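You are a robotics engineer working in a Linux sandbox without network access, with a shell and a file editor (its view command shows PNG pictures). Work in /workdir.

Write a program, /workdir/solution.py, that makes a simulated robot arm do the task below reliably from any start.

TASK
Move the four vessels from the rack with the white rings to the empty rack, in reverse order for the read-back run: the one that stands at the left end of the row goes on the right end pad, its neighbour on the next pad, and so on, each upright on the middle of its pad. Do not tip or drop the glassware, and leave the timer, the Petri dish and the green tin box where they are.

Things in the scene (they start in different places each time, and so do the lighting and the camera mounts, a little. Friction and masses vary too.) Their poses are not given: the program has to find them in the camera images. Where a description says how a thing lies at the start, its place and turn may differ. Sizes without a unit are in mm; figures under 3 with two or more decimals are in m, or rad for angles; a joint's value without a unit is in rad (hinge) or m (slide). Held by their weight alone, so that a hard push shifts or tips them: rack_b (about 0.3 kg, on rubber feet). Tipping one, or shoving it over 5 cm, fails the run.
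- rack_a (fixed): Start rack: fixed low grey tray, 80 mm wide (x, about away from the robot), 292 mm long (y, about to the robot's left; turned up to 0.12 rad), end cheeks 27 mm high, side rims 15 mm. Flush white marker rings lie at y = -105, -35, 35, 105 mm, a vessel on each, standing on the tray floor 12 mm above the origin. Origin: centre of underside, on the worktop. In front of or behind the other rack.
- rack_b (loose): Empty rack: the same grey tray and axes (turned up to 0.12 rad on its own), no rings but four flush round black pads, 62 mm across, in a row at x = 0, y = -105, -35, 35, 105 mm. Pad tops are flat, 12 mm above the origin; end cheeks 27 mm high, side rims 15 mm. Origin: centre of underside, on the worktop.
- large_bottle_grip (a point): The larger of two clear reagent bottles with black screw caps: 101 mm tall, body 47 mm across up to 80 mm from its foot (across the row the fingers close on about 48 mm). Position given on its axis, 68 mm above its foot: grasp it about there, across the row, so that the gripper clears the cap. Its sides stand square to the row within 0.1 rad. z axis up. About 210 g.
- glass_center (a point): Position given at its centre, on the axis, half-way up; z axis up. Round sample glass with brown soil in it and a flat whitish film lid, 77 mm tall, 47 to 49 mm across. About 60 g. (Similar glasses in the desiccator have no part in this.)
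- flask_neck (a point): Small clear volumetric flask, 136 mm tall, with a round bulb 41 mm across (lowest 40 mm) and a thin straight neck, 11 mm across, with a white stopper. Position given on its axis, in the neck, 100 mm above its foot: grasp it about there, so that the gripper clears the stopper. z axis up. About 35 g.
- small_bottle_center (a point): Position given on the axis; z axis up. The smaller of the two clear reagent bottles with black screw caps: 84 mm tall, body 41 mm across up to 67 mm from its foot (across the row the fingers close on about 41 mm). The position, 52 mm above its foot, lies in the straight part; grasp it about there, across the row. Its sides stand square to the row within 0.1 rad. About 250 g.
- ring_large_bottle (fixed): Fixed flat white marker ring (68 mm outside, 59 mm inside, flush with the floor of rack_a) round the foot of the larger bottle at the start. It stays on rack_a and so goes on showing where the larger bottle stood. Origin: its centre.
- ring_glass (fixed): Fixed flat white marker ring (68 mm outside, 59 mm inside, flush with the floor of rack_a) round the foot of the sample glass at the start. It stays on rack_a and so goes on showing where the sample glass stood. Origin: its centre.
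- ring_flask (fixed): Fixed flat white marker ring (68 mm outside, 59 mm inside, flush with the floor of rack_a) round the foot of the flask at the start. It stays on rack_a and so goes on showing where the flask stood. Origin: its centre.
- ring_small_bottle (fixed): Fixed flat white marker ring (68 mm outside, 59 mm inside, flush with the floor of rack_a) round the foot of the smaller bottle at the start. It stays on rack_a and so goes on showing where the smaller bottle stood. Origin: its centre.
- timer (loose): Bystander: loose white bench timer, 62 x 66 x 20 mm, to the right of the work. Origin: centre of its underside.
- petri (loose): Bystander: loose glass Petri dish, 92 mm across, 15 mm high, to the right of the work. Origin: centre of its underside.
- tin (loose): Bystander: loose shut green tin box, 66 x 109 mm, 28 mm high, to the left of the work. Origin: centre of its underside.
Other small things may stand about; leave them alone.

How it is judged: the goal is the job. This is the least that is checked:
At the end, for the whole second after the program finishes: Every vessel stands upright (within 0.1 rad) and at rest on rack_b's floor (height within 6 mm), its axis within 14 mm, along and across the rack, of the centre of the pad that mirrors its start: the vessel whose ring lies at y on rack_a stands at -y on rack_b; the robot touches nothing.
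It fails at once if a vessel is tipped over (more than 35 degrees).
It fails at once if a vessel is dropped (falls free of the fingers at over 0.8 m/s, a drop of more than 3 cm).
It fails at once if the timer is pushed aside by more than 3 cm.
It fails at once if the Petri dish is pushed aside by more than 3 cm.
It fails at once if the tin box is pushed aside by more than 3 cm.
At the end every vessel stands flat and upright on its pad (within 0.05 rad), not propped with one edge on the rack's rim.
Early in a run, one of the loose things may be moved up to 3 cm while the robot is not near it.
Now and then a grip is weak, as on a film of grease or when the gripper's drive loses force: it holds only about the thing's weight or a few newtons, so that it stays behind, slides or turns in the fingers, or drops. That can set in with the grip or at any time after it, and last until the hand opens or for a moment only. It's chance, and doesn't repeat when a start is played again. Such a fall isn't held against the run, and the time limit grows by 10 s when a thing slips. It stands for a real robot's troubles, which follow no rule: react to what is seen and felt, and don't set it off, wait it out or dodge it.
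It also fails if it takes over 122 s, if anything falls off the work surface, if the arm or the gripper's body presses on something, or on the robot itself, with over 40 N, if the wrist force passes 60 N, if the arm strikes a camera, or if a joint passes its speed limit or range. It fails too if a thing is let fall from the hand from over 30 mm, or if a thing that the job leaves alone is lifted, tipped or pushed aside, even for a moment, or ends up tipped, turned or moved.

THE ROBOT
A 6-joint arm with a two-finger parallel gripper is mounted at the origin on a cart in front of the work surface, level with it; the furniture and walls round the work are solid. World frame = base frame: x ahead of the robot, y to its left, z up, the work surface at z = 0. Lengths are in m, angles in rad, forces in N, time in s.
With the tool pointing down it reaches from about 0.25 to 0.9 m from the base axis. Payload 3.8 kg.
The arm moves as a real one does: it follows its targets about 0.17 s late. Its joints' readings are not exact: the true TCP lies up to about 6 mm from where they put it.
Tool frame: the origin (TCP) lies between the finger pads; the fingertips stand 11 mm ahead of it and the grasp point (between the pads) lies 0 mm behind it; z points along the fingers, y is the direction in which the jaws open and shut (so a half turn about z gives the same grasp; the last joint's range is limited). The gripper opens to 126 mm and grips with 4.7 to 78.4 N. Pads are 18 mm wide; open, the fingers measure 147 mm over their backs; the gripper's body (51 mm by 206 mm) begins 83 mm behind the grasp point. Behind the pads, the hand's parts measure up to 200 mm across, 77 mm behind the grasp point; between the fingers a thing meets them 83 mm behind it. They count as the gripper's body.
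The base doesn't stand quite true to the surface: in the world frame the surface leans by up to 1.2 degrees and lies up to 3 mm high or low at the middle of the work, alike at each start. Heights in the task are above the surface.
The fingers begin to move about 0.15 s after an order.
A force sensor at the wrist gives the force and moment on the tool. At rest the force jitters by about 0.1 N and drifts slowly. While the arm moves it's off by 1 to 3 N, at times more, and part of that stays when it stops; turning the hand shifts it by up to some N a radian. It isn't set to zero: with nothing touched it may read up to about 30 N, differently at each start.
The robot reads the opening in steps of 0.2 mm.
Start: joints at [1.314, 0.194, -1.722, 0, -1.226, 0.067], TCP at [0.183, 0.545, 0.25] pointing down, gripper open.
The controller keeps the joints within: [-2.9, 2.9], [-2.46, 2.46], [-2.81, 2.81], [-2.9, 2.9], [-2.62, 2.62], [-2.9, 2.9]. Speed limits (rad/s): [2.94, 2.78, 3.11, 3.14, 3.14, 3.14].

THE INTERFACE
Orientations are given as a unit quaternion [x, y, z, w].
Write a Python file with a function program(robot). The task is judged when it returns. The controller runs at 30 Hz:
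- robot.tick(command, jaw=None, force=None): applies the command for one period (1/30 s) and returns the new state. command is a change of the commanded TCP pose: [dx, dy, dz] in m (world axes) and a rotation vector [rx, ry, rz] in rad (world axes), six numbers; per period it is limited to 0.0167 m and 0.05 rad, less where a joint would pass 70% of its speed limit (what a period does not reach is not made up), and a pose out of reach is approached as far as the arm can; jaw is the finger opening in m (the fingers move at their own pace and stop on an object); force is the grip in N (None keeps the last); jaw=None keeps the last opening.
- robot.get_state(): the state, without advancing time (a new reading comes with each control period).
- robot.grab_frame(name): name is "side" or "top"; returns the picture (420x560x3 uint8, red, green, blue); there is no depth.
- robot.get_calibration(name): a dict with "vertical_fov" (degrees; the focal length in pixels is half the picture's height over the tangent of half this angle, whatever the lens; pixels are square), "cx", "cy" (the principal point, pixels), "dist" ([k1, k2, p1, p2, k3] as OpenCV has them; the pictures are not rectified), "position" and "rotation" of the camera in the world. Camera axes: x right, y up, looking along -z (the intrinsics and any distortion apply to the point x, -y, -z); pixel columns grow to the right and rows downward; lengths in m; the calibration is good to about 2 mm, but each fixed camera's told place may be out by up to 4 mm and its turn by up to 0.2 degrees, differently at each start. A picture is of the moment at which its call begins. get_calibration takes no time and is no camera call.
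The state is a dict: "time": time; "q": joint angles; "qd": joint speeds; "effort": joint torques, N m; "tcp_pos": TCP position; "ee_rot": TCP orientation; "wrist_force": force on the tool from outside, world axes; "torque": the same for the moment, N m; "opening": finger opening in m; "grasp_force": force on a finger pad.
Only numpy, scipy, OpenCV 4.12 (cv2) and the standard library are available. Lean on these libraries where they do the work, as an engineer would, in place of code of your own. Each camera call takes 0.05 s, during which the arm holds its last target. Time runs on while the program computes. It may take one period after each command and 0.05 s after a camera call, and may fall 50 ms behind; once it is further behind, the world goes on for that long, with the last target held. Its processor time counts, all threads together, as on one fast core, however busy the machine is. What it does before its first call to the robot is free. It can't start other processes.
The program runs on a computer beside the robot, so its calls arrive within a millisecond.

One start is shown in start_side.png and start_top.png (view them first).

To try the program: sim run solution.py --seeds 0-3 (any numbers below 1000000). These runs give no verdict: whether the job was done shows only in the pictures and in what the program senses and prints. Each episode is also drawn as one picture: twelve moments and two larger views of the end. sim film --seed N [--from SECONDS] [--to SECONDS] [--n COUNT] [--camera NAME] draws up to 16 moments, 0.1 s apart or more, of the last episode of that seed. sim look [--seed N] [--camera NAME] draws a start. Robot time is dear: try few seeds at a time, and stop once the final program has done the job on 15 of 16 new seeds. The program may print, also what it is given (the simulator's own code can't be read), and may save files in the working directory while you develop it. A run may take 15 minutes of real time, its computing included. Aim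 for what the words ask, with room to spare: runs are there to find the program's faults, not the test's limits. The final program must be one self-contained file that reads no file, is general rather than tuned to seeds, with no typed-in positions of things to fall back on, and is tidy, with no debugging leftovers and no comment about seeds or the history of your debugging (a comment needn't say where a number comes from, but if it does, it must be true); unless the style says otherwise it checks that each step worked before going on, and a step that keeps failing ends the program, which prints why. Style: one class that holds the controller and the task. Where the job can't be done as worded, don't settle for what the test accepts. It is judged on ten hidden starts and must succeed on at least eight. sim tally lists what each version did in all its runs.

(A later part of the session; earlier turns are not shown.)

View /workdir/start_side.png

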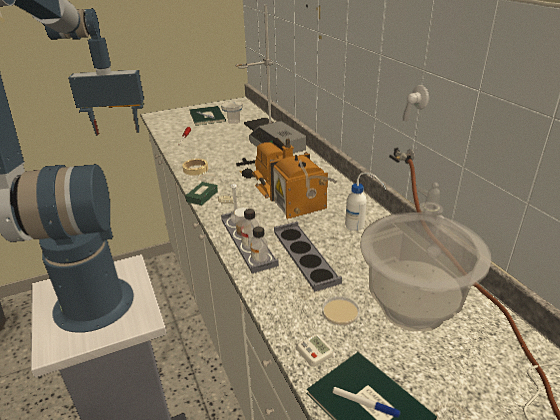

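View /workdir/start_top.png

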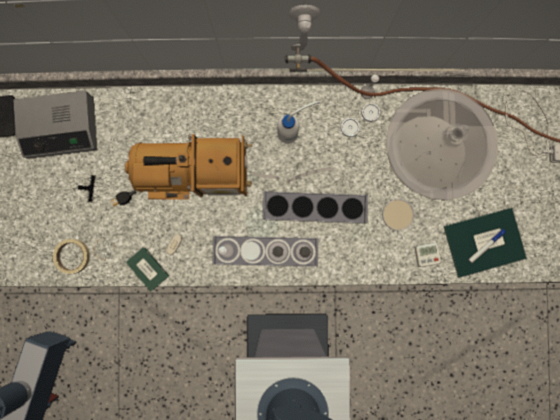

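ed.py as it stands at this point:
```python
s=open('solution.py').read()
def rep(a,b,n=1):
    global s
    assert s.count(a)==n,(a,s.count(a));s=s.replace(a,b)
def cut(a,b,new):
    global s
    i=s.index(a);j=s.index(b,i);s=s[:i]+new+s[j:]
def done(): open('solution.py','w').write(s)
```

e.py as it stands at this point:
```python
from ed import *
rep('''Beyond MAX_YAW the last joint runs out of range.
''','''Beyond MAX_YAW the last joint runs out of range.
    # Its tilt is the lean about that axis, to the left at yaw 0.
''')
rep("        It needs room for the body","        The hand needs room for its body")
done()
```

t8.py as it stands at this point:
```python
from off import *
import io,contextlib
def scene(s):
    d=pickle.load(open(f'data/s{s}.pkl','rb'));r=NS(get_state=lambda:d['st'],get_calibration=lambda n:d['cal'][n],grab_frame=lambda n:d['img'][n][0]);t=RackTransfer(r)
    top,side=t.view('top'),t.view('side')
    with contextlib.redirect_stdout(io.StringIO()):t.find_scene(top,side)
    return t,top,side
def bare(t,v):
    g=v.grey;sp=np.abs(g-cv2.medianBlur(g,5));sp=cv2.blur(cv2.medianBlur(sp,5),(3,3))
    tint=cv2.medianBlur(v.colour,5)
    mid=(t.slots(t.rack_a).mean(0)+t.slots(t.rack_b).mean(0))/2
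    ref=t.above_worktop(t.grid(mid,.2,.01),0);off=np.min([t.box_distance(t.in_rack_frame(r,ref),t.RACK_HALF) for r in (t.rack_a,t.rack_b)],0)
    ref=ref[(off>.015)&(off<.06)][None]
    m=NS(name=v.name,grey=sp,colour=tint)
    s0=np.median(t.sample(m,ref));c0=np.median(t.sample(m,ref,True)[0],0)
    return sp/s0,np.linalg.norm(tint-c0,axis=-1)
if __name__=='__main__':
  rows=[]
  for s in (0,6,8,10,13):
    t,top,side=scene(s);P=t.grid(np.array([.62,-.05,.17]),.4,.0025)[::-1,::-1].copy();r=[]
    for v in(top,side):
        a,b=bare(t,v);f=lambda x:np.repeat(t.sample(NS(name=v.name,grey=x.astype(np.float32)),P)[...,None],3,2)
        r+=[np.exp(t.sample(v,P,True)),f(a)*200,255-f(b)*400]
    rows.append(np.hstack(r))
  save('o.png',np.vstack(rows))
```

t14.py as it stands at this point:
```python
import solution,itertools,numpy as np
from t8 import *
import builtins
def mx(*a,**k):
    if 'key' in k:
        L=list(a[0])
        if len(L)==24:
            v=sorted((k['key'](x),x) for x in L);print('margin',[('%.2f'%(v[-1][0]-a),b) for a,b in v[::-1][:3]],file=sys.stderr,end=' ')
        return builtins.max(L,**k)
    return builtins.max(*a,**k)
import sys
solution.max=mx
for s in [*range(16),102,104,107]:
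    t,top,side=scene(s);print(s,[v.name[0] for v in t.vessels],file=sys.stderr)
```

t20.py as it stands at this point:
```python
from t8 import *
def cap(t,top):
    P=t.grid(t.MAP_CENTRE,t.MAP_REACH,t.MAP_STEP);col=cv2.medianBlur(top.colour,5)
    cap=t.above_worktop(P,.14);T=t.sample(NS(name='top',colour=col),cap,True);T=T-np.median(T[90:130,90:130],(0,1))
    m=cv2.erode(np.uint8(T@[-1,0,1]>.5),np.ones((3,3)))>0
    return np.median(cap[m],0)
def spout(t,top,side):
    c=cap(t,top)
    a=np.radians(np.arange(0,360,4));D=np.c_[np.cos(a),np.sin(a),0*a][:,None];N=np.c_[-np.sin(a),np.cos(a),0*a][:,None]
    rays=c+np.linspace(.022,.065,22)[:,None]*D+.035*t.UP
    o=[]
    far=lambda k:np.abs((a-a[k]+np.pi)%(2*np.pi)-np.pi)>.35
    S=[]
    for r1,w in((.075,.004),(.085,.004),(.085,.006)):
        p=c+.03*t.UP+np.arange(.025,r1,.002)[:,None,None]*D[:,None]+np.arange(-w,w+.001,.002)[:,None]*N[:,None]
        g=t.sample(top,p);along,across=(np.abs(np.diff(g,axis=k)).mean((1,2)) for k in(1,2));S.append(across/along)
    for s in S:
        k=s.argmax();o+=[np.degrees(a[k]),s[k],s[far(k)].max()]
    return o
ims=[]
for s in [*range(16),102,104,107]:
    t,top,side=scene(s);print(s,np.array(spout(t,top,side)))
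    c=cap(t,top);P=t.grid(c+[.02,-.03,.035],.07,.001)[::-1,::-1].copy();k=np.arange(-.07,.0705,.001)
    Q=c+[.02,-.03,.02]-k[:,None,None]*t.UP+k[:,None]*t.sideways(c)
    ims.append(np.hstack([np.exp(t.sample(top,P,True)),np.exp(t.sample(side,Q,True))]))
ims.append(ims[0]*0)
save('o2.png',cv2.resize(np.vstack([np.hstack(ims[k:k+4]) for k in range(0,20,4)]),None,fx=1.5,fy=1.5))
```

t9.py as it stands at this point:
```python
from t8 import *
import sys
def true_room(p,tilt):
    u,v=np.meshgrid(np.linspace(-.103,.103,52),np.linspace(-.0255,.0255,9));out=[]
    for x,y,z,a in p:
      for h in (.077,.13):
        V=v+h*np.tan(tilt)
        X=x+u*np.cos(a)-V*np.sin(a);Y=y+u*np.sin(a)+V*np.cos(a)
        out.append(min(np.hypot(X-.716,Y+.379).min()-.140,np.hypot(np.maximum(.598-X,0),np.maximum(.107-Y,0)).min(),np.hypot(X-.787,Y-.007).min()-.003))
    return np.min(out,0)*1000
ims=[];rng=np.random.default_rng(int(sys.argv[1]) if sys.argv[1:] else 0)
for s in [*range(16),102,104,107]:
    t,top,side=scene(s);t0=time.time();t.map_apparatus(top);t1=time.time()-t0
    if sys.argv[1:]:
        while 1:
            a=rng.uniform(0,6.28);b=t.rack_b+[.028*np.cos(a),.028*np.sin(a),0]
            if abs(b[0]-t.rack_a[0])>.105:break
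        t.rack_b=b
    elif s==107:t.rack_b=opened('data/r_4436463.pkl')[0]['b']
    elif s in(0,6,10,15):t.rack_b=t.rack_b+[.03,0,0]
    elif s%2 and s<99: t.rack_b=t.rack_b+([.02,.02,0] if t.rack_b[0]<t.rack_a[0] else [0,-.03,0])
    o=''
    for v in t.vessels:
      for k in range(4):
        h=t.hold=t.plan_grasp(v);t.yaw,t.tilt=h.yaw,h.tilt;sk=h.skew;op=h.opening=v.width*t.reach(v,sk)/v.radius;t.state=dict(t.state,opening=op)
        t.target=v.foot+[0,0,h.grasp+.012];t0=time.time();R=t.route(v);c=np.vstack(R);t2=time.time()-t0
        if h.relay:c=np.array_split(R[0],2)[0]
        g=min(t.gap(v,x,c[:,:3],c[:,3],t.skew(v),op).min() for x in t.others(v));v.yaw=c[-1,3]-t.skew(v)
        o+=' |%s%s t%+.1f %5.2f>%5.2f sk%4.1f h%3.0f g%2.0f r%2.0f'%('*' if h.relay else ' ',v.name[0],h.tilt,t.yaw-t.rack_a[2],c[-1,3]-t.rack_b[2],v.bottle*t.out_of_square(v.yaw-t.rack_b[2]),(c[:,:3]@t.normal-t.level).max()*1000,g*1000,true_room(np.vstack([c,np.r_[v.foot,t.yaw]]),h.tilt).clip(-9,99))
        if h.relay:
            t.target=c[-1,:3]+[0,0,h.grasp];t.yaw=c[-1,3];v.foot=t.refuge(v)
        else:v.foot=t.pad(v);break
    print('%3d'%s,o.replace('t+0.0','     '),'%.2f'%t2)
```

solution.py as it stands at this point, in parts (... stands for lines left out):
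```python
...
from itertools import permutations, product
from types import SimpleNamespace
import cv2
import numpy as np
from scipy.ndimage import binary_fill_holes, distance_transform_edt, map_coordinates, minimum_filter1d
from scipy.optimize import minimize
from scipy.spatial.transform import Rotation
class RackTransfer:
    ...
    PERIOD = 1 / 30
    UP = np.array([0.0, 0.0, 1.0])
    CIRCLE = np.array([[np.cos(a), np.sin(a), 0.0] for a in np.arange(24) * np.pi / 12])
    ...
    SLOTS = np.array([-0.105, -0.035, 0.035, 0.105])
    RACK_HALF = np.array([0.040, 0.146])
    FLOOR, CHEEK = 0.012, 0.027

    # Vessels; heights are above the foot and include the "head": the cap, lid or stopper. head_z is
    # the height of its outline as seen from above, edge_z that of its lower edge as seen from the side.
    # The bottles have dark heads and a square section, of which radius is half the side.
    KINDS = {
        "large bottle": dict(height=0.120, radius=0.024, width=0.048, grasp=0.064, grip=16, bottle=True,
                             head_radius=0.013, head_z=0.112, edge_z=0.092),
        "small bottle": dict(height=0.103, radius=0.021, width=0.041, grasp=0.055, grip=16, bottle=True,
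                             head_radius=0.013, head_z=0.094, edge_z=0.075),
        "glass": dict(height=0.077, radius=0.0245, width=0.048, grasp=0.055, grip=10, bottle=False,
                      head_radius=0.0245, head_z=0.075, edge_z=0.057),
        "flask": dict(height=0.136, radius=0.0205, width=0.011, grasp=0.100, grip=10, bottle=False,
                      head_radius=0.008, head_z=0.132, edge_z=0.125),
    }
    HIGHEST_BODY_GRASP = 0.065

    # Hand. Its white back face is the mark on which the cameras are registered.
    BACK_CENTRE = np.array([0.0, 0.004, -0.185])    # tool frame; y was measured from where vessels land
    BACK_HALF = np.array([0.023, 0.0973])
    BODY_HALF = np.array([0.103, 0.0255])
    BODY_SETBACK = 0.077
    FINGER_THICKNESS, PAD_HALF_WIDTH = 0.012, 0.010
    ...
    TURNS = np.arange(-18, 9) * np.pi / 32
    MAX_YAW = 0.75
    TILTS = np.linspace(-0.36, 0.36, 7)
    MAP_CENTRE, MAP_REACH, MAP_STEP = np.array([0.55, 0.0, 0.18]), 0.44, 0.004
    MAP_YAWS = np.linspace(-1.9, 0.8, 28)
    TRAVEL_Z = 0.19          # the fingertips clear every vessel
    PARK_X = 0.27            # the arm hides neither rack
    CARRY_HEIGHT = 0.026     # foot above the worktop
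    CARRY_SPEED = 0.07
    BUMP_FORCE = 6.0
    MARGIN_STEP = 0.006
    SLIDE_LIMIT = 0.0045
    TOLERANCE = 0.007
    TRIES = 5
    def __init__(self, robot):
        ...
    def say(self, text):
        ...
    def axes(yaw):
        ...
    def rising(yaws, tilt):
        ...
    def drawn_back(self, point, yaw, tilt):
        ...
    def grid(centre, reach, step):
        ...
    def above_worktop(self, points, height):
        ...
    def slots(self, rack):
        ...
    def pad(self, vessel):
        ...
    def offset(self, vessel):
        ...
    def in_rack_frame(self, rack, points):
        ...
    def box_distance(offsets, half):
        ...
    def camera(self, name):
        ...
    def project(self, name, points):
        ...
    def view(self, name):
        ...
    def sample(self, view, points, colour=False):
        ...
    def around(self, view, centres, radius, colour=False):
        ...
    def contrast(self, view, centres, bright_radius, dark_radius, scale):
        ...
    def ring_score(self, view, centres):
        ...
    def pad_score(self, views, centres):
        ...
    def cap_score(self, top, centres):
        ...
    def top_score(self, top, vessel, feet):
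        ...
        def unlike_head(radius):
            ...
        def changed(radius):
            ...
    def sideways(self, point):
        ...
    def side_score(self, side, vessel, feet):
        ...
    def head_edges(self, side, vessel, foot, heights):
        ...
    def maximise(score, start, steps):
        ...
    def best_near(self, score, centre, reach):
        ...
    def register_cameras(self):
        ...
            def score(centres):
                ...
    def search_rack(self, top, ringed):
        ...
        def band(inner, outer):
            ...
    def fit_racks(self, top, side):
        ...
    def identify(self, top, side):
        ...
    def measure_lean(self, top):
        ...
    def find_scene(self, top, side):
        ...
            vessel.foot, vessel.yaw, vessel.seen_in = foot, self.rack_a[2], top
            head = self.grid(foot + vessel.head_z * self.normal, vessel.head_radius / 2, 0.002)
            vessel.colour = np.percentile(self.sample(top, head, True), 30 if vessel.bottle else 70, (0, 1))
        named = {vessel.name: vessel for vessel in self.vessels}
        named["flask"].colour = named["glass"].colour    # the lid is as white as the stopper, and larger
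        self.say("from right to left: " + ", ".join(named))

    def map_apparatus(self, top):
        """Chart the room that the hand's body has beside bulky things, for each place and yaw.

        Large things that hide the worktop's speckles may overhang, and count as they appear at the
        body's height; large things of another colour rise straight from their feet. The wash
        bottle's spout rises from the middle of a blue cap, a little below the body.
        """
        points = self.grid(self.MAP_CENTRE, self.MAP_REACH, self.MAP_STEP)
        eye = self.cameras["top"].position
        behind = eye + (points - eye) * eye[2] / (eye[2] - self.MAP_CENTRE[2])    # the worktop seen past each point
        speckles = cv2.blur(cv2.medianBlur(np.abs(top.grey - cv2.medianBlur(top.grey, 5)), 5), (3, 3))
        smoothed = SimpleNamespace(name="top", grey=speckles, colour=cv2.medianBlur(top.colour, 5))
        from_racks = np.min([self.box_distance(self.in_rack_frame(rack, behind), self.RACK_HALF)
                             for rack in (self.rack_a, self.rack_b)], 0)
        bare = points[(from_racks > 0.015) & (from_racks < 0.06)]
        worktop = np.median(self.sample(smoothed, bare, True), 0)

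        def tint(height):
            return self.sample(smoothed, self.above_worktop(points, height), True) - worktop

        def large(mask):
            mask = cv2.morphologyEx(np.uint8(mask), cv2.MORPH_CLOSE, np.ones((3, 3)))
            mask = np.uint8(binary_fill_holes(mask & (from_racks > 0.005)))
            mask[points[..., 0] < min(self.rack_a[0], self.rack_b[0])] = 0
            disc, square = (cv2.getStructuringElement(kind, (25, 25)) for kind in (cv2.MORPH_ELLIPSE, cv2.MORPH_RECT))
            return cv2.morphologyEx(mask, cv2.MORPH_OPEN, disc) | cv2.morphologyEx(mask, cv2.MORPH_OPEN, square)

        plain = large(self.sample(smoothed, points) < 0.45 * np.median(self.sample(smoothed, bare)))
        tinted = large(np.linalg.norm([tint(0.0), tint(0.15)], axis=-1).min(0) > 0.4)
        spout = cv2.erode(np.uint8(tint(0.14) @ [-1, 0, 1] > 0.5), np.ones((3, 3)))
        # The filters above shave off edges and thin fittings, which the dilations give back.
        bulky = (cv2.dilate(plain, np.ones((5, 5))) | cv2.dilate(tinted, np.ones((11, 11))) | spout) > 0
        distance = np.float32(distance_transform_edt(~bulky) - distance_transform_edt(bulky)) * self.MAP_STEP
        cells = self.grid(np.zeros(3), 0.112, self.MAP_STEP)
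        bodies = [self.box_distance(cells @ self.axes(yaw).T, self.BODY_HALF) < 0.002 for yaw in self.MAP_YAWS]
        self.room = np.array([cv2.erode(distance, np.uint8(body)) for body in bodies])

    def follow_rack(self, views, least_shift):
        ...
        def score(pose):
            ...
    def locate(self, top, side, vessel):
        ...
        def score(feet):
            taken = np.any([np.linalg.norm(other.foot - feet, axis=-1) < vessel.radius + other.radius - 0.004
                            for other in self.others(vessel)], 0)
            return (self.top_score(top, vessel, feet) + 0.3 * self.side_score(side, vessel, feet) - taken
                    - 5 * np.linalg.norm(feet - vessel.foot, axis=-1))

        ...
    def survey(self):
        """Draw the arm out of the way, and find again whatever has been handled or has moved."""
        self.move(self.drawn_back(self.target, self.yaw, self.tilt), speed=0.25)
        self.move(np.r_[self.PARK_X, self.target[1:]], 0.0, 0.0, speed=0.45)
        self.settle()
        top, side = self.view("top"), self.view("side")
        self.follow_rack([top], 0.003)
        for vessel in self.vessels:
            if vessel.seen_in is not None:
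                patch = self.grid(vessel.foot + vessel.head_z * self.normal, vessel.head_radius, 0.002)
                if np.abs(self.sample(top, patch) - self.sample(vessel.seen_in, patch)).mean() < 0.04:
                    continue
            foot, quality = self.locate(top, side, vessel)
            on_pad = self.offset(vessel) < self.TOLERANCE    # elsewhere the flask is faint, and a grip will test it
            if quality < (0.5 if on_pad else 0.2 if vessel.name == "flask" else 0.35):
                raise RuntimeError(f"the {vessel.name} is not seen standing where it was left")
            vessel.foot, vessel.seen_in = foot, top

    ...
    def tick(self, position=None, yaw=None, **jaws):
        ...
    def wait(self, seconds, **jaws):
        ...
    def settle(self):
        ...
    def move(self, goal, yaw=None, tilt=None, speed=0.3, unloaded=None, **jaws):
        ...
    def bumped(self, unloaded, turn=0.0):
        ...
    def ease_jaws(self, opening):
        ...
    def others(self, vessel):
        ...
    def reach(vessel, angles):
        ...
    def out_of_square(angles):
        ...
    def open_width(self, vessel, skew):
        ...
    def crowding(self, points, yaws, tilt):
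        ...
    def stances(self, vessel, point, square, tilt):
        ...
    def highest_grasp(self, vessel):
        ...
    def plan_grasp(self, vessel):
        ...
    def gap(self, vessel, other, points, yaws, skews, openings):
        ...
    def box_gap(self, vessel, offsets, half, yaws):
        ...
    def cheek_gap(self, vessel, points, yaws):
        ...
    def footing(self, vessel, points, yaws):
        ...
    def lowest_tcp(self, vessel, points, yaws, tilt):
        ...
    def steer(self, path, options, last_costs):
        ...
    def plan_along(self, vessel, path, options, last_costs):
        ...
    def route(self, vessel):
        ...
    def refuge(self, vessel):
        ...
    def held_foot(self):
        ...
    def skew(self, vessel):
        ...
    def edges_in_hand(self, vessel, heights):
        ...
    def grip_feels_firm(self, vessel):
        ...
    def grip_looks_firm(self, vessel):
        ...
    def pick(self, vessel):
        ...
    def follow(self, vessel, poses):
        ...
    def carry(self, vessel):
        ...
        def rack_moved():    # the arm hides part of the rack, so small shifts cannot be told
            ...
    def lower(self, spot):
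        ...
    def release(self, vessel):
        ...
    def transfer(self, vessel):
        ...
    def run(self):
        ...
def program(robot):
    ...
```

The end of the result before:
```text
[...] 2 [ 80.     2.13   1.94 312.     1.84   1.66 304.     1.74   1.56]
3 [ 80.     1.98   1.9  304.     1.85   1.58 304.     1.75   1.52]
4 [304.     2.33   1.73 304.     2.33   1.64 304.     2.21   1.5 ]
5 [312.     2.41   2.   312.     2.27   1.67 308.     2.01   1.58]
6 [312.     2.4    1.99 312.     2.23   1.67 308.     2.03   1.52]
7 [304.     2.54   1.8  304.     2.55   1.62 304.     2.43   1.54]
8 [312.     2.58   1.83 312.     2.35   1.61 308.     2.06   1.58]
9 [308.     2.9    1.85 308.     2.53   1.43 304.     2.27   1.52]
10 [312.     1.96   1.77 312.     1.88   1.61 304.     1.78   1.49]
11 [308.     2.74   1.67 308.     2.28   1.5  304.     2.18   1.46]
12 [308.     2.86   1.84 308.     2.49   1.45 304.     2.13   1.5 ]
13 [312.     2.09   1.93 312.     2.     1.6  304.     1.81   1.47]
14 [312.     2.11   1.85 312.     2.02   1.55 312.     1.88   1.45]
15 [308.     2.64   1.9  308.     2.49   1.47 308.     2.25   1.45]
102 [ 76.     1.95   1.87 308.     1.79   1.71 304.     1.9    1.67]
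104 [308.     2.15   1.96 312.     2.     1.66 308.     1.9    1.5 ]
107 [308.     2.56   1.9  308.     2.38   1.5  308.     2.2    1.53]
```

```bash
cd /workdir && python3 - <<'E'
s=open('t20.py').read()
i=s.index("    for r1,w in");j=s.index("    for s in S")
s=s[:i]+'''    for r0,r1,w,col,pw in((.025,.085,.006,True,1),(.025,.085,.006,False,2),(.025,.095,.006,True,2),(.02,.085,.008,True,2)):
        p=c+.03*t.UP+np.arange(r0,r1,.002)[:,None,None]*D[:,None]+np.arange(-w,w+.001,.002)[:,None]*N[:,None]
        g=t.sample(top,p,col);along,across=((np.abs(np.diff(g,axis=k))**pw).reshape(len(g),-1).mean(1)**(1/pw) for k in(1,2));S.append(across/along)
'''+s[j:]
open('t20.py','w').write(s)
E
python3 t20.py
```

```text
0 [304.     1.92   1.52  72.     1.64   1.61 304.     1.57   1.55  72.     1.6    1.6 ]
1 [304.     2.     1.51 304.     1.72   1.6  304.     1.68   1.53 304.     1.67   1.54]
2 [304.     1.75   1.56  72.     1.63   1.5   72.     1.55   1.48  72.     1.59   1.52]
3 [304.     1.79   1.52  72.     1.61   1.52 300.     1.53   1.52  72.     1.59   1.52]
4 [304.     2.2    1.5  304.     2.08   1.65 304.     1.91   1.51 308.     1.76   1.57]
5 [308.     2.     1.58 312.     1.77   1.62 312.     1.66   1.56 308.     1.59   1.54]
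6 [308.     2.     1.52 308.     1.77   1.58 308.     1.65   1.53 308.     1.61   1.53]
7 [304.     2.44   1.54 304.     2.17   1.67 304.     2.04   1.47 308.     1.91   1.56]
8 [308.     2.05   1.57 312.     1.9    1.68 312.     1.77   1.56 308.     1.69   1.6 ]
9 [304.     2.25   1.52 308.     2.13   1.62 308.     1.89   1.61 308.     1.65   1.57]
10 [304.     1.82   1.5   68.     1.59   1.58 304.     1.53   1.5  308.     1.6    1.55]
11 [304.     2.16   1.45 304.     2.07   1.56 304.     1.96   1.52 304.     1.77   1.48]
12 [304.     2.13   1.5  312.     1.91   1.67 304.     1.8    1.65 304.     1.65   1.58]
13 [304.     1.79   1.47 312.     1.57   1.55  80.     1.55   1.47  72.     1.56   1.52]
14 [312.     1.9    1.46 312.     1.7    1.54 312.     1.6    1.47  72.     1.47   1.45]
15 [308.     2.26   1.45 308.     1.93   1.55 308.     1.82   1.56 308.     1.62   1.5 ]
102 [304.     1.91   1.67  68.     1.73   1.69 308.     1.63   1.55 308.     1.68   1.59]
104 [308.     1.93   1.51 312.     1.75   1.63  76.     1.62   1.62  72.     1.6    1.49]
107 [308.     2.18   1.53 308.     2.04   1.57 308.     1.81   1.59 308.     1.66   1.49]
```

```bash
cd /workdir && cat > e.py <<'E'
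from ed import *
rep('''        body's height; large things of another colour rise straight from their feet. The wash
        bottle's spout rises from the middle of a blue cap, a little below the body.
''','''        body's height; large things of another colour rise straight from their feet. The wash
        bottle's spout arches out of a blue cap, which lies a little below the body.
''')
rep('''np.ones((3, 3)))
        # The filters above''','''np.ones((3, 3)))
        if spout.any():
            cap = np.median(self.above_worktop(points, 0.14)[spout > 0], 0)
            ends = np.rint((np.array([cap, self.spout_tip(top, cap)]) - points[0, 0]) / self.MAP_STEP).astype(int)
            cv2.line(spout, *ends[:, 1::-1].tolist(), 1, 2)
        # The filters above''')
rep('''    def map_apparatus(self, top):''','''    def spout_tip(self, top, cap):
        """The spout is as pale as the worktop, but shows as a streak: smooth along, sharp across."""
        headings = np.array([self.axes(angle) for angle in np.radians(np.arange(0, 360, 4))])
        strip = np.stack(np.meshgrid(np.arange(0.025, 0.085, 0.002), np.linspace(-0.006, 0.006, 7)), -1)
        strips = self.sample(top, cap + 0.03 * self.UP + strip @ headings[:, None])
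        across, along = (np.abs(np.diff(strips, axis=axis)).mean((1, 2)) for axis in (1, 2))
        return cap + 0.095 * headings[(across / along).argmax(), 0]

    def map_apparatus(self, top):''')
done()
E
python3 e.py
sed -i 's/np.hypot(X-.787,Y-.007).min()-.003/min(np.hypot(X-.784-q*.574,Y-.006+q*.819).min() for q in np.arange(0,.095,.006))-.003/' t9.py
for k in 1 2 3 4 5 6; do python3 t9.py $k > o$k.txt & done; wait; python3 t9.py |tee o0.txt; cat o[0-6].txt > o.txt; echo; grep -E 'r ?-?[0-5] |\*|g ?-?[0-5] ' o.txt; grep -c 't[+-]' o.txt; wc -l o.txt
cat > t21.py <<'E'
from t8 import *
import solution
def ts(self,top,vessel,feet,scale):
    heads = feet + vessel.head_z * self.normal
    u=lambda r:np.tanh(np.linalg.norm(self.around(top, heads, r, True) - vessel.colour, axis=-1)/scale).mean(-1)
    r=vessel.head_radius
    return u(r+.0035)-(u(r-.0035)+u(.3*r))/2
for f in sorted(glob.glob('data/r_*')):
    d,t,view=opened(f)
    with contextlib.redirect_stdout(io.StringIO()):t.find_scene(view(0),view(1))
    t.rack_b=d['b']
    k=[k for k,(n,st,_) in enumerate(d['frames']) if n=='top' and st['tcp_pos'][0]<.29 and k>1][-4 if '4650977' in f else -1];top,side=view(k),view(k+1);o=''
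    for v in t.vessels:v.foot=t.pad(v)
    for v in sorted(t.vessels,key=lambda v:v.name):
        p,q=t.best_near(lambda p:t.top_score(top,v,p),v.foot,.012)
        L=np.arange(-.02,.0201,.001);s=t.side_score(side,v,p+L[:,None]*t.UP);s=np.convolve(s,np.ones(5)/5,'same')
        o+=' | %s %s %.2f dz%3.0f %.2f'%(v.name[:2],((p-v.foot)[:2]*1000).round(),q,L[s.argmax()]*1000,s.max())
        if v.name=='glass':
            for sc in(.2,.12,.08):
                G=t.grid(p,.03,.002).reshape(-1,3);S=ts(t,top,v,G,sc);o+=' (%.2f %.2f)'%(S.max(),S[np.linalg.norm(G-p,axis=1)>.009].max())
    print(f[7:-4],o)
E
python3 t21.py
```

```text
  0  | f       -0.00> 0.00 sk 0.0 h 26 g25 r25 | g       -0.00> 0.00 sk 0.0 h 26 g22 r39 | s       -0.00> 0.00 sk 0.0 h 26 g21 r16 | l       -0.00> 0.00 sk 0.0 h 26 g15 r13 0.30
  1  | g       -0.10>-0.00 sk 0.0 h 38 g19 r34 | l        0.00>-0.00 sk 0.0 h 38 g21 r39 | s        0.00>-0.00 sk 0.0 h 38 g17 r26 | f       -0.10>-0.00 sk 0.0 h 26 g28 r26 0.19
  2  | f        0.10> 0.10 sk 0.0 h 26 g20 r57 | l        0.00>-0.00 sk 0.0 h 26 g17 r78 | s        0.00>-0.00 sk 0.0 h 26 g19 r74 | g        0.00> 0.10 sk 0.0 h 38 g22 r12 0.33
  3  | l       -0.00>-0.00 sk 0.0 h 26 g16 r31 | s       -0.00>-0.00 sk 0.0 h 26 g21 r99 | g       -0.00> 0.10 sk 0.0 h 26 g22 r93 | f       -0.00> 0.10 sk 0.0 h 26 g25 r42 0.44
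  4  | f       -0.10> 0.10 sk 0.0 h 26 g23 r39 | l        0.00>-0.00 sk 0.0 h 26 g21 r83 | s        0.00>-0.00 sk 0.0 h 26 g18 r78 | g       -0.10> 0.10 sk 0.0 h 26 g11 r 9 0.47
  5  | f        0.29>-0.10 sk-0.0 h 26 g28 r16 | s       -0.00> 0.00 sk 0.0 h 26 g19 r26 | g        0.10> 0.10 sk 0.0 h 26 g18 r96 | l       -0.00> 0.00 sk 0.0 h 26 g21 r76 0.39
  6  | l       -0.00> 0.10 sk 0.1 h 26 g19 r18 | g       -0.00>-0.49 sk-0.0 h 26 g17 r17 | s       -0.00> 0.00 sk 0.0 h 26 g24 r29 | f       -0.00> 0.00 sk 0.0 h 26 g28 r31 0.32
  7  | g        0.10>-0.10 sk-0.0 h 38 g21 r18 | s       -0.00> 0.00 sk 0.0 h 38 g22 r29 | l       -0.00> 0.00 sk 0.0 h 26 g 8 r66 | f        0.10>-0.10 sk-0.0 h 26 g22 r74 0.22
  8  | l       -0.00> 0.00 sk 0.0 h 26 g15 r99 | g       -0.10> 0.00 sk 0.0 h 26 g20 r99 | f       -0.10> 0.00 sk 0.0 h 38 g25 r61 | s       -0.00> 0.29 sk 0.3 h 38 g23 r21 0.40
  9  | l       -0.00>-0.00 sk 0.0 h 38 g18 r23 | f       -0.10>-0.10 sk-0.0 h 26 g20 r86 | s       -0.00>-0.00 sk 0.0 h 26 g24 r48 | g       -0.10>-0.10 sk-0.0 h 26 g16 r48 0.34
 10  | s        0.00>-0.00 sk 0.0 h 26 g24 r22 | g        0.10>-0.20 sk-0.0 h 26 g19 r17 | l        0.00>-0.00 sk 0.0 h 26 g22 r45 | f        0.10>-0.10 sk-0.0 h 26 g23 r49 0.27
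 11  | s t-0.1  0.00>-0.00 sk 0.0 h 26 g17 r54 | l        0.00>-0.00 sk 0.0 h 26 g20 r79 | f        0.10> 0.10 sk 0.0 h 26 g20 r55 | g       -0.29> 0.29 sk 0.0 h 38 g25 r18 0.31
 12  | l        0.00>-1.57 sk 0.0 h 38 g19 r15 | g        0.10>-0.29 sk-0.0 h 26 g18 r12 | f        0.00> 0.10 sk 0.0 h 26 g25 r17 | s        0.20> 0.20 sk 0.0 h 26 g25 r20 0.25
 13  | l        0.00>-1.57 sk 0.0 h 38 g20 r 9 | g        0.10>-0.49 sk-0.0 h 26 g10 r 9 | f       -0.10> 0.10 sk 0.0 h 26 g21 r10 | s        0.20> 0.20 sk 0.0 h 26 g26 r15 0.35
 14  | l        0.00> 0.00 sk 0.0 h 26 g16 r 4 | f       -0.10>-0.10 sk-0.0 h 26 g22 r66 | g       -0.10>-0.10 sk-0.0 h 26 g21 r76 | s        0.00> 0.00 sk 0.0 h 26 g20 r25 0.23
 15  | f        0.10> 0.10 sk 0.0 h 26 g19 r19 | l       -0.00>-0.20 sk-0.2 h 26 g23 r11 | s       -0.00>-0.00 sk 0.0 h 26 g21 r 3 | g        0.69>-0.00 sk 0.0 h 26 g18 r 5 0.30
102  | l        0.00> 0.00 sk 0.0 h 26 g16 r37 | g        0.10> 0.00 sk 0.0 h 26 g19 r44 | s       -1.57> 0.00 sk 0.0 h 38 g16 r37 | f       -1.18> 0.00 sk 0.0 h 38 g28 r11 0.30
104  | g        0.10> 0.20 sk 0.0 h 26 g17 r22 | l       -0.00>-0.20 sk-0.2 h 26 g20 r21 | f       -0.29>-0.00 sk 0.0 h 26 g22 r15 | s       -1.57>-0.00 sk 0.0 h 26 g24 r28 0.29
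107  | f       -0.10>-0.39 sk-0.0 h 26 g22 r24 | s        0.00> 0.00 sk 0.0 h 26 g24 r39 | g       -0.29>-0.10 sk-0.0 h 26 g17 r16 | l t+0.2 -1.57>-0.10 sk-0.1 h 38 g20 r 9 0.43

 14  | l        0.00> 0.00 sk 0.0 h 26 g16 r 4 | f       -0.10>-0.10 sk-0.0 h 26 g22 r66 | g       -0.10>-0.10 sk-0.0 h 26 g21 r76 | s        0.00> 0.00 sk 0.0 h 26 g20 r25 0.23
 15  | f        0.10> 0.10 sk 0.0 h 26 g19 r19 | l       -0.00>-0.20 sk-0.2 h 26 g23 r11 | s       -0.00>-0.00 sk 0.0 h 26 g21 r 3 | g        0.69>-0.00 sk 0.0 h 26 g18 r 5 0.30
 15  | f        0.10>-0.00 sk 0.0 h 26 g23 r40 | l       -0.00>-0.00 sk 0.0 h 26 g23 r24 | s       -0.00>-0.00 sk 0.0 h 26 g18 r 6 | g        0.69>-0.00 sk 0.0 h 26 g15 r 4 0.90
107  | f       -0.10> 0.39 sk 0.0 h 26 g19 r17 | s        0.00>-0.29 sk-0.3 h 26 g24 r15 | g       -0.29>-0.10 sk-0.0 h 26 g18 r15 | l       -1.57>-0.10 sk-0.1 h 26 g14 r 5 0.34
 14  | l        0.00> 0.00 sk 0.0 h 38 g15 r 4 | f       -0.10>-0.10 sk-0.0 h 26 g21 r72 | g       -0.10>-0.10 sk-0.0 h 26 g21 r76 | s        0.00> 0.00 sk 0.0 h 26 g22 r25 0.88
12
133 o.txt
4380519  | fl [-1.  1.] 0.74 dz  0 0.94 | gl [2. 3.] 0.85 dz  7 0.05 (0.85 0.48) (0.80 0.48) (0.73 0.47) | la [0. 1.] 1.01 dz  1 1.00 | sm [-4. -3.] 0.71 dz  1 1.00
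4434234  | fl [ 2. -3.] 0.81 dz -1 0.89 | gl [1. 0.] 0.62 dz  6 0.88 (0.62 0.38) (0.46 0.32) (0.34 0.24) | la [-1.  1.] 1.14 dz  0 1.00 | sm [ 0. -1.] 1.44 dz  1 1.00
4435657  | fl [0. 1.] 0.80 dz  3 0.91 | gl [0. 1.] 0.88 dz  3 0.98 (0.88 0.47) (0.82 0.48) (0.74 0.47) | la [-0.  0.] 1.11 dz  0 0.99 | sm [1. 2.] 0.97 dz  0 0.98
4436463  | fl [0. 1.] 0.75 dz  0 0.97 | gl [2. 2.] 0.88 dz  4 0.95 (0.88 0.48) (0.82 0.48) (0.74 0.48) | la [0. 3.] 0.93 dz -6 0.14 | sm [1. 1.] 0.66 dz  1 1.00
4438656  | fl [0. 2.] 0.80 dz  2 0.82 | gl [-2. -1.] 0.78 dz  8 0.68 (0.78 0.57) (0.73 0.56) (0.67 0.54) | la [-0.  1.] 0.64 dz  2 1.00 | sm [0. 2.] 0.96 dz  0 1.00
4461699  | fl [ 3. -1.] 0.69 dz  0 0.93 | gl [0. 0.] 0.59 dz  7 0.82 (0.59 0.47) (0.52 0.48) (0.47 0.47) | la [-2.  0.] 0.97 dz  1 1.00 | sm [-3.  6.] 0.83 dz  1 1.00
4463470  | fl [2. 1.] 0.85 dz  0 0.78 | gl [0. 1.] 0.82 dz  4 0.95 (0.82 0.46) (0.72 0.45) (0.63 0.44) | la [-0.  1.] 0.96 dz  1 0.98 | sm [-2. -2.] 0.86 dz  1 0.98
4469808  | fl [-1. -4.] 0.75 dz  0 0.96 | gl [3. 2.] 0.82 dz  5 0.97 (0.82 0.43) (0.74 0.42) (0.64 0.39) | la [0. 1.] 0.94 dz  2 1.00 | sm [2. 2.] 0.66 dz  4 1.00
4509562  | fl [-1. -1.] 0.79 dz-18 0.91 | gl [-1. -1.] 0.69 dz  6 0.97 (0.69 0.40) (0.53 0.35) (0.41 0.29) | la [-2. -2.] 1.06 dz  3 1.00 | sm [ 0. -1.] 1.44 dz  2 1.00
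4521380  | fl [2. 2.] 0.81 dz  0 0.98 | gl [2. 0.] 0.81 dz  5 0.99 (0.81 0.46) (0.73 0.45) (0.63 0.42) | la [1. 0.] 0.93 dz  2 1.00 | sm [2. 1.] 0.86 dz  1 1.00
4572424  | fl [ 0. -2.] 0.79 dz -1 0.85 | gl [2. 0.] 0.76 dz  5 0.93 (0.76 0.66) (0.72 0.64) (0.68 0.62) | la [0. 0.] 0.89 dz  0 0.99 | sm [-3. -1.] 0.78 dz  3 0.98
4650977  | fl [-0. -2.] 0.70 dz  1 0.95 | gl [-0.  2.] 0.51 dz 10 0.94 (0.51 0.43) (0.42 0.39) (0.36 0.34) | la [-1.  1.] 0.98 dz  5 1.00 | sm [-4.  3.] 0.19 dz 18 0.29
4665952  | fl [-5. -1.] 0.61 dz  3 0.94 | gl [2. 1.] 0.86 dz  5 0.99 (0.86 0.48) (0.77 0.48) (0.68 0.47) | la [0. 3.] 0.78 dz  0 1.00 | sm [2. 3.] 0.86 dz  1 1.00
4688048  | fl [-1.  1.] 0.30 dz-18 0.38 | gl [-1. -2.] 0.86 dz  6 0.97 (0.86 0.47) (0.78 0.46) (0.69 0.45) | la [-5. 13.] 0.02 dz -6 0.11 | sm [ 11. -14.] 0.29 dz 18 0.23
4691037  | fl [-1. -3.] 0.83 dz -4 0.78 | gl [-1. -1.] 0.85 dz  4 0.98 (0.85 0.46) (0.77 0.46) (0.67 0.45) | la [-1. -1.] 1.42 dz  2 1.00 | sm [-1. -2.] 1.23 dz  2 1.00
4692012  | fl [ 1. -2.] 0.83 dz  2 0.86 | gl [ 3. -2.] 0.74 dz  7 0.91 (0.74 0.43) (0.60 0.39) (0.50 0.34) | la [-1. -1.] 1.00 dz  4 1.00 | sm [3. 1.] 1.14 dz  2 1.00
4699643  | fl [ 0. -1.] 0.77 dz  1 0.84 | gl [ 1. -5.] 0.71 dz  4 0.96 (0.71 0.40) (0.55 0.35) (0.43 0.28) | la [-1. -2.] 1.39 dz  2 1.00 | sm [-1. -3.] 1.47 dz  2 1.00
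4738940  | fl [2. 2.] 0.80 dz  0 0.88 | gl [2. 1.] 0.90 dz  5 0.97 (0.90 0.48) (0.84 0.49) (0.77 0.50) | la [-2. -1.] 0.92 dz  3 0.98 | sm [1. 1.] 0.85 dz  2 0.98
```

```bash
cd /workdir && cat > e.py <<'E'
from ed import *
rep("head_z=0.075, edge_z=0.057","head_z=0.075, edge_z=0.062")
rep("edge_z=0.092","edge_z=0.093")
rep("head_z=0.094, edge_z=0.075","head_z=0.094, edge_z=0.076")
rep('''            return (self.top_score(top, vessel, feet) + 0.3 * self.side_score(side, vessel, feet) - taken
                    - 5 * np.linalg.norm(feet - vessel.foot, axis=-1))
''','''            edge = np.max([self.side_score(side, vessel, feet + lift * self.UP) for lift in (-0.004, 0, 0.004)], 0)
            return (self.top_score(top, vessel, feet) + 0.3 * edge - taken
                    - 5 * np.linalg.norm(feet - vessel.foot, axis=-1))
''')
done()
E
python3 e.py; cat > t22.py <<'E'
from t8 import *
for f in sorted(glob.glob('data/r_*')):
    if '4688048' in f:continue
    d,t,view=opened(f)
    with contextlib.redirect_stdout(io.StringIO()):t.find_scene(view(0),view(1))
    t.rack_b=d['b'];ks=[k for k,(n,st,_) in enumerate(d['frames']) if n=='top' and st['tcp_pos'][0]<.29 and k>1]
    k=ks[-4 if '4650977' in f else -1];top,side=view(k),view(k+1);o=''
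    for v in t.vessels:v.foot=t.pad(v)
    for v in sorted(t.vessels,key=lambda v:v.name):
        v.foot=t.pad(v);p,q=t.locate(top,side,v);e=[]
        for dd in([.012,0,0],[-.012,0,0],[0,.012,0],[0,-.012,0]):
            v.foot=t.pad(v)+dd;e.append(np.linalg.norm((t.locate(top,side,v)[0]-p)[:2]))
        v.foot=t.pad(v);q0=t.locate(view(ks[0]),view(ks[0]+1),v)[1]
        o+=' | %s %-9s q%.2f e%2.0f empty %.2f'%(v.name[:2],((p-v.foot)[:2]*1000).round(),q,max(e)*1000,q0)
    print(f[7:-4],o)
E
python3 t22.py; python3 t14.py 2>&1 | cut -c1-60
```

```text
4380519  | fl [-0.  1.] q1.02 e 1 empty 0.41 | gl [2. 3.]   q0.85 e 1 empty 0.11 | la [0. 1.]   q1.30 e 0 empty 0.24 | sm [-0. -1.] q0.98 e 5 empty 0.23
4434234  | fl [ 2. -2.] q1.07 e 1 empty 0.46 | gl [0. 0.]   q0.92 e 1 empty 0.28 | la [0. 0.]   q1.44 e 1 empty 0.39 | sm [ 0. -1.] q1.73 e 1 empty 0.39
4435657  | fl [0. 1.]   q1.08 e 0 empty 0.34 | gl [0. 1.]   q1.17 e 0 empty 0.24 | la [-0.  0.] q1.40 e 1 empty 0.32 | sm [1. 2.]   q1.25 e 1 empty 0.39
4436463  | fl [0. 1.]   q1.04 e 1 empty 0.22 | gl [2. 2.]   q1.15 e 1 empty 0.17 | la [0. 3.]   q0.95 e 1 empty 0.17 | sm [1. 1.]   q0.96 e 0 empty 0.29
4438656  | fl [-0.  2.] q1.04 e 0 empty 0.23 | gl [-2.  0.] q1.05 e 0 empty 0.18 | la [-0.  1.] q0.94 e 0 empty 0.31 | sm [0. 2.]   q1.25 e 0 empty 0.31
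4461699  | fl [ 2. -1.] q0.96 e 1 empty 0.18 | gl [0. 0.]   q0.83 e 1 empty 0.13 | la [-2.  0.] q1.26 e 0 empty 0.19 | sm [-2.  3.] q1.10 e 3 empty 0.41
4463470  | fl [2. 1.]   q1.09 e 1 empty 0.20 | gl [0. 1.]   q1.10 e 0 empty 0.22 | la [-0.  1.] q1.25 e 1 empty 0.25 | sm [-2. -1.] q1.14 e 1 empty 0.24
4469808  | fl [-1. -3.] q1.02 e 1 empty 0.41 | gl [3. 2.]   q1.09 e 0 empty 0.22 | la [0. 1.]   q1.24 e 0 empty 0.44 | sm [2. 1.]   q0.95 e 1 empty 0.35
4509562  | fl [-2. -1.] q1.05 e 1 empty 0.37 | gl [-0. -0.] q0.98 e 1 empty 0.28 | la [-1. -2.] q1.35 e 1 empty 0.22 | sm [ 0. -0.] q1.74 e 0 empty 0.30
4521380  | fl [2. 2.]   q1.09 e 1 empty 0.21 | gl [2. 0.]   q1.09 e 0 empty 0.21 | la [1. 0.]   q1.23 e 0 empty 0.14 | sm [2. 1.]   q1.14 e 0 empty 0.46
4572424  | fl [-0. -1.] q1.04 e 1 empty 0.15 | gl [2. 0.]   q1.04 e 0 empty 0.19 | la [0. 0.]   q1.19 e 0 empty 0.14 | sm [-2. -0.] q1.06 e 1 empty 0.45
4650977  | fl [-0. -1.] q0.98 e 1 empty 0.37 | gl [-0.  2.] q0.79 e 1 empty 0.22 | la [-1.  2.] q1.27 e 1 empty 0.45 | sm [-22.  26.] q0.22 e 1 empty 0.30
4665952  | fl [-4. -0.] q0.87 e 1 empty 0.27 | gl [1. 1.]   q1.15 e 1 empty 0.22 | la [0. 3.]   q1.07 e 0 empty 0.20 | sm [2. 3.]   q1.14 e 0 empty 0.36
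4691037  | fl [-0. -3.] q1.06 e 0 empty 0.32 | gl [-1. -0.] q1.14 e 1 empty 0.28 | la [-1. -0.] q1.72 e 1 empty 0.22 | sm [-0. -2.] q1.52 e 1 empty 0.39
4692012  | fl [ 1. -2.] q1.08 e 1 empty 0.38 | gl [ 2. -2.] q0.99 e 1 empty 0.28 | la [-0. -0.] q1.30 e 1 empty 0.25 | sm [3. 1.]   q1.42 e 0 empty 0.28
4699643  | fl [-1. -0.] q1.02 e 2 empty 0.52 | gl [ 1. -4.] q0.98 e 2 empty 0.16 | la [-0. -1.] q1.68 e 1 empty 0.33 | sm [-0. -3.] q1.76 e 1 empty 0.25
4738940  | fl [2. 2.]   q1.06 e 1 empty 0.18 | gl [2. 1.]   q1.19 e 0 empty 0.22 | la [-2. -0.] q1.21 e 0 empty 0.34 | sm [1. 1.]   q1.14 e 1 empty 0.30
margin [('0.00', (3, 2, 1, 0)), ('1.64', (3, 0, 1, 2)), ('1.
margin [('0.00', (1, 2, 0, 3)), ('0.94', (1, 3, 0, 2)), ('1.
margin [('0.00', (1, 2, 3, 0)), ('1.08', (2, 1, 3, 0)), ('1.
margin [('0.00', (0, 1, 2, 3)), ('1.27', (3, 1, 2, 0)), ('1.
margin [('0.00', (1, 2, 3, 0)), ('1.44', (1, 2, 0, 3)), ('1.
margin [('0.00', (3, 1, 2, 0)), ('1.14', (3, 1, 0, 2)), ('1.
margin [('0.00', (0, 2, 1, 3)), ('1.13', (0, 2, 3, 1)), ('1.
margin [('0.00', (2, 1, 0, 3)), ('1.37', (2, 1, 3, 0)), ('1.
margin [('0.00', (0, 3, 1, 2)), ('1.59', (2, 3, 1, 0)), ('1.
margin [('0.00', (0, 2, 3, 1)), ('0.84', (0, 2, 1, 3)), ('1.
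margin [('0.00', (2, 0, 1, 3)), ('1.56', (3, 0, 1, 2)), ('1.
margin [('0.00', (1, 0, 3, 2)), ('1.41', (1, 2, 3, 0)), ('1.
margin [('0.00', (0, 3, 1, 2)), ('1.38', (2, 3, 1, 0)), ('1.
margin [('0.00', (0, 3, 1, 2)), ('1.30', (0, 3, 2, 1)), ('1.
margin [('0.00', (0, 3, 2, 1)), ('1.32', (0, 3, 1, 2)), ('1.
margin [('0.00', (1, 2, 3, 0)), ('1.08', (2, 1, 3, 0)), ('1.
margin [('0.00', (0, 2, 1, 3)), ('1.04', (3, 2, 1, 0)), ('1.
margin [('0.00', (1, 3, 0, 2)), ('1.61', (2, 3, 0, 1)), ('1.
margin [('0.00', (3, 1, 2, 0)), ('1.55', (0, 1, 2, 3)), ('1.
```

```bash
cd /workdir && sed -i 's/if quality < (0.5 if on_pad/if quality < (0.55 if on_pad/' solution.py && awk 'length>120{print NR}' solution.py; cat solution.py spy.py h4.py > dev.py && sim run dev.py --seeds 200,203 2>&1 | tail -60
```

```text
seed 200: ran (80.88 s, 0.27 s of it while the program computed)
  peaks (forces smoothed over 0.04 s; joint_speed as a share of its limit): {'wrist_N': 20.23, 'joint_speed': 0.41}
  printed:
    [  3.2 s] from right to left: flask, large bottle, glass, small bottle
    [  5.2 s] the rack with the pads has moved 26 mm
    [ 13.1 s] slip while carrying the flask
    [ 15.4 s]   touch 3.1 mm, peak 4.5 N, on tray
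    [ 18.6 s]   flask found at [1. 2.]
    [ 22.4 s] weak grip on the flask: gripping again
    [ 25.1 s] weak grip on the flask: gripping again
    [ 31.8 s]   touch -1.3 mm, peak 5.2 N, on tray
    [ 35.1 s]   flask found at [-1.5  2. ]
    [ 44.3 s]   touch 5.0 mm, peak 5.0 N, on tray
    [ 47.6 s]   large bottle found at [0.5 2.5]
    [ 58.3 s]   touch 4.0 mm, peak 4.3 N, on tray
    [ 61.6 s]   glass found at [2. 3.]
    [ 76.1 s]   touch 2.9 mm, peak 4.0 N, on tray
    [ 79.4 s] the rack with the pads has moved 5 mm
    [ 79.4 s]   small bottle found at [-7.5 -1.5]
    [ 79.4 s] done; distances from the pads' centres: flask 5.2 mm, large bottle 3.1 mm, glass 1.2 mm, small bottle 2.3 mm
    data/r_4650977.pkl
seed 203: ran (66.81 s, 0.56 s of it while the program computed)
  peaks (forces smoothed over 0.04 s; joint_speed as a share of its limit): {'wrist_N': 20.54, 'joint_speed': 0.4}
  printed:
    [  3.1 s] from right to left: large bottle, small bottle, flask, glass
    [  5.0 s] the rack with the pads has moved 22 mm
    [ 17.6 s]   touch 3.0 mm, peak 9.0 N, on tray
    [ 21.0 s]   large bottle found at [0. 0.]
    [ 31.4 s]   touch 3.1 mm, peak 10.1 N, on tray
    [ 34.8 s]   small bottle found at [2. 1.]
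    [ 45.2 s]   touch 0.7 mm, peak 7.7 N, on tray
    [ 48.5 s]   flask found at [ 1.5 -0.5]
    [ 59.5 s] slip while carrying the glass
    [ 62.0 s]   touch 0.9 mm, peak 8.8 N, on tray
    [ 65.4 s]   glass found at [2.5 2.5]
    [ 65.4 s] done; distances from the pads' centres: large bottle 0.0 mm, small bottle 2.2 mm, flask 1.6 mm, glass 3.5 mm
    data/r_4380519.pkl
seed 200 drawn, picture: /workdir/pics/film_84_200.png
seed 203 drawn, picture: /workdir/pics/film_84_203.png
2 run
```

```bash
cd /workdir && cat > t23.py <<'E'
from t8 import *
from scipy.spatial.transform import Rotation as R
d,t,view=opened('data/r_4650977.pkl')
with contextlib.redirect_stdout(io.StringIO()):t.find_scene(view(0),view(1))
t.rack_b=d['b'];ks=[k for k,(n,st,_) in enumerate(d['frames']) if n=='top' and st['tcp_pos'][0]<.29 and k>1];r=[]
for k in ks:
    p=t.maximise(lambda p:t.pad_score([view(k)],t.slots(p)).mean(),d['b'],[.002,.002,.02]);print(d['frames'][k][1]['time'],p[0]*1000,p[1])
for k in ks[-2:]:
    c=t.project('top',t.slots(t.rack_b).mean(0)).astype(int)
    im=np.exp(view(k).colour)[c[1]-32:c[1]+24,c[0]-60:c[0]+60]-12
    r.append(cv2.resize(im,None,fx=7,fy=7,interpolation=cv2.INTER_CUBIC).clip(0,255))
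top=np.hstack(r);r=[]
for k in [k for k,(n,st,_) in enumerate(d['frames']) if n=='side' and 19<st['time']<29][:12]:
    st=d['frames'][k][1];foot=st['tcp_pos']-[0,0,.1]
    P=foot+np.arange(.17,0,-.001)[:170,None,None]*t.UP+np.arange(-.035,.035,.001)[:70,None]*t.sideways(foot)
    im=np.exp(t.sample(view(k),P,True)).copy();cv2.putText(im,'%.1f'%st['time'],(2,165),0,.4,(255,0,0));r.append(im)
while len(r)<12:r.append(r[0]*0)
save('o2.png',np.vstack([top,cv2.resize(np.hstack(r),None,fx=2,fy=2)]))
for st in d['log']:
    if 72<st['time']<77.6 and round(st['time']*30)%4==0:
            M=R.from_quat(st['ee_rot']).as_matrix();a=M[:,1]
            print('%.2f'%st['time'],(np.array(st['tcp_pos'])*1000).round(1),'%.2f'%np.arctan2(a[1],a[0]),M[:2,2].round(2),np.array(st['wrist_force']).round(1),'%.1f'%(st['opening']*1000))
E
python3 t23.py
```

View /workdir/o2.png

```text
5.1583 [673.74 -29.51 -26.16] 0.6847127079963684
18.5917 [673.42 -29.49 -20.69] 0.669670581817627
35.075 [674.06 -29.54 -28.51] 0.6516429781913757
47.5583 [674.04 -29.18 -33.43] 0.5730518102645874
61.575 [674.09 -29.34 -32.03] 0.5016451478004456
79.4083 [671.36 -30.33 -53.45] 0.5043790936470032
72.01 [583.5 -44.1  80.7] -0.03 [0. 0.] [ 9.6 34.  27.2] 41.7
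72.12 [586.  -52.1  80.6] -0.03 [0. 0.] [ 9.7 34.  28.1] 41.7
72.28 [589.2 -62.1  80.5] -0.03 [0. 0.] [10.4 33.8 27.2] 41.7
72.39 [591.5 -69.9  80.5] -0.03 [-0.  0.] [ 9.2 33.8 27.2] 41.7
72.54 [594.7 -80.   80.4] -0.03 [-0.  0.] [ 9.6 33.6 27.4] 41.7
73.06 [ 605.5 -114.2   80.1] -0.03 [0. 0.] [ 9.8 34.8 27.2] 41.7
73.21 [ 608.7 -124.2   80. ] -0.03 [0. 0.] [10.2 34.8 27.4] 41.7
73.33 [ 610.6 -130.5   79.9] -0.03 [0. 0.] [10.2 33.6 27.9] 41.7
73.61 [ 611.  -133.    79.7] -0.03 [-0.  0.] [ 9.9 34.1 28. ] 41.7
73.86 [ 614.6 -133.5   80.2] -0.03 [0. 0.] [ 9.3 34.6 27.6] 41.7
74.01 [ 624.3 -135.    80.2] -0.03 [0. 0.] [ 9.8 34.6 28.1] 41.7
74.12 [ 632.4 -136.3   79.7] -0.03 [0. 0.] [10.9 35.1 27.3] 41.7
74.28 [ 642.5 -136.3   79.4] -0.03 [0. 0.] [10.9 33.5 27.8] 41.7
74.39 [ 650.7 -135.3   79.3] -0.03 [-0.  0.] [ 9.8 34.1 28. ] 41.7
74.54 [ 661.4 -134.6   79.3] -0.03 [-0.  0.] [10.  34.3 27.6] 41.7
74.94 [ 669.7 -134.8   78.9] -0.03 [-0.  0.] [ 9.8 34.  27.7] 41.7
75.08 [ 669.7 -134.8   78.9] -0.03 [-0.  0.] [ 9.9 34.1 27.8] 41.7
75.21 [ 669.1 -134.7   77.3] -0.03 [-0.  0.] [ 9.6 34.  27.6] 41.7
75.34 [ 669.5 -134.8   74.2] -0.03 [-0.  0.] [10.1 34.1 28.4] 41.7
75.47 [ 670.5 -135.    72.7] -0.03 [-0.  0.] [ 9.8 34.3 28.7] 41.7
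75.61 [ 671.4 -135.1   72.2] -0.03 [0. 0.] [ 9.5 34.4 29. ] 41.7
75.74 [ 671.8 -135.2   71.4] -0.03 [0. 0.] [ 9.5 34.6 30. ] 41.7
75.88 [ 672.2 -135.2   70.7] -0.03 [0. 0.] [ 9.3 34.6 30.9] 41.7
76.01 [ 671.6 -135.1   69.2] -0.03 [0. 0.] [ 9.7 33.8 31.8] 41.7
76.14 [ 670.9 -135.1   68.5] -0.03 [0. 0.] [ 9.8 33.1 31.4] 41.7
76.28 [ 671.  -135.    68.5] -0.03 [0. 0.] [ 9.9 33.2 31.5] 41.7
76.41 [ 670.9 -135.    68.5] -0.03 [0. 0.] [10.1 34.1 31.4] 45.1
76.54 [ 670.9 -135.    68.5] -0.03 [0. 0.] [10.1 34.2 30.9] 52.6
76.67 [ 670.9 -135.    68.5] -0.03 [0. 0.] [ 9.9 34.1 31. ] 60.3
76.81 [ 670.5 -135.    68.2] -0.03 [0. 0.] [ 9.8 33.9 31. ] 64.7
76.94 [ 670.1 -134.9   68. ] -0.03 [-0.  0.] [10.1 34.1 31.2] 64.9
77.08 [ 667.6 -134.5   69.5] -0.03 [-0.01  0.  ] [ 9.8 34.  30.5] 65.1
77.21 [ 664.  -134.    84.3] -0.03 [-0.01  0.  ] [ 8.8 34.2 29.6] 65.1
77.34 [ 666.5 -134.4  115.9] -0.03 [-0.01  0.  ] [10.8 34.7 30.4] 65.1
77.47 [ 668.  -134.6  149.2] -0.03 [-0.  0.] [ 8.5 33.5 31.3] 65.1
```

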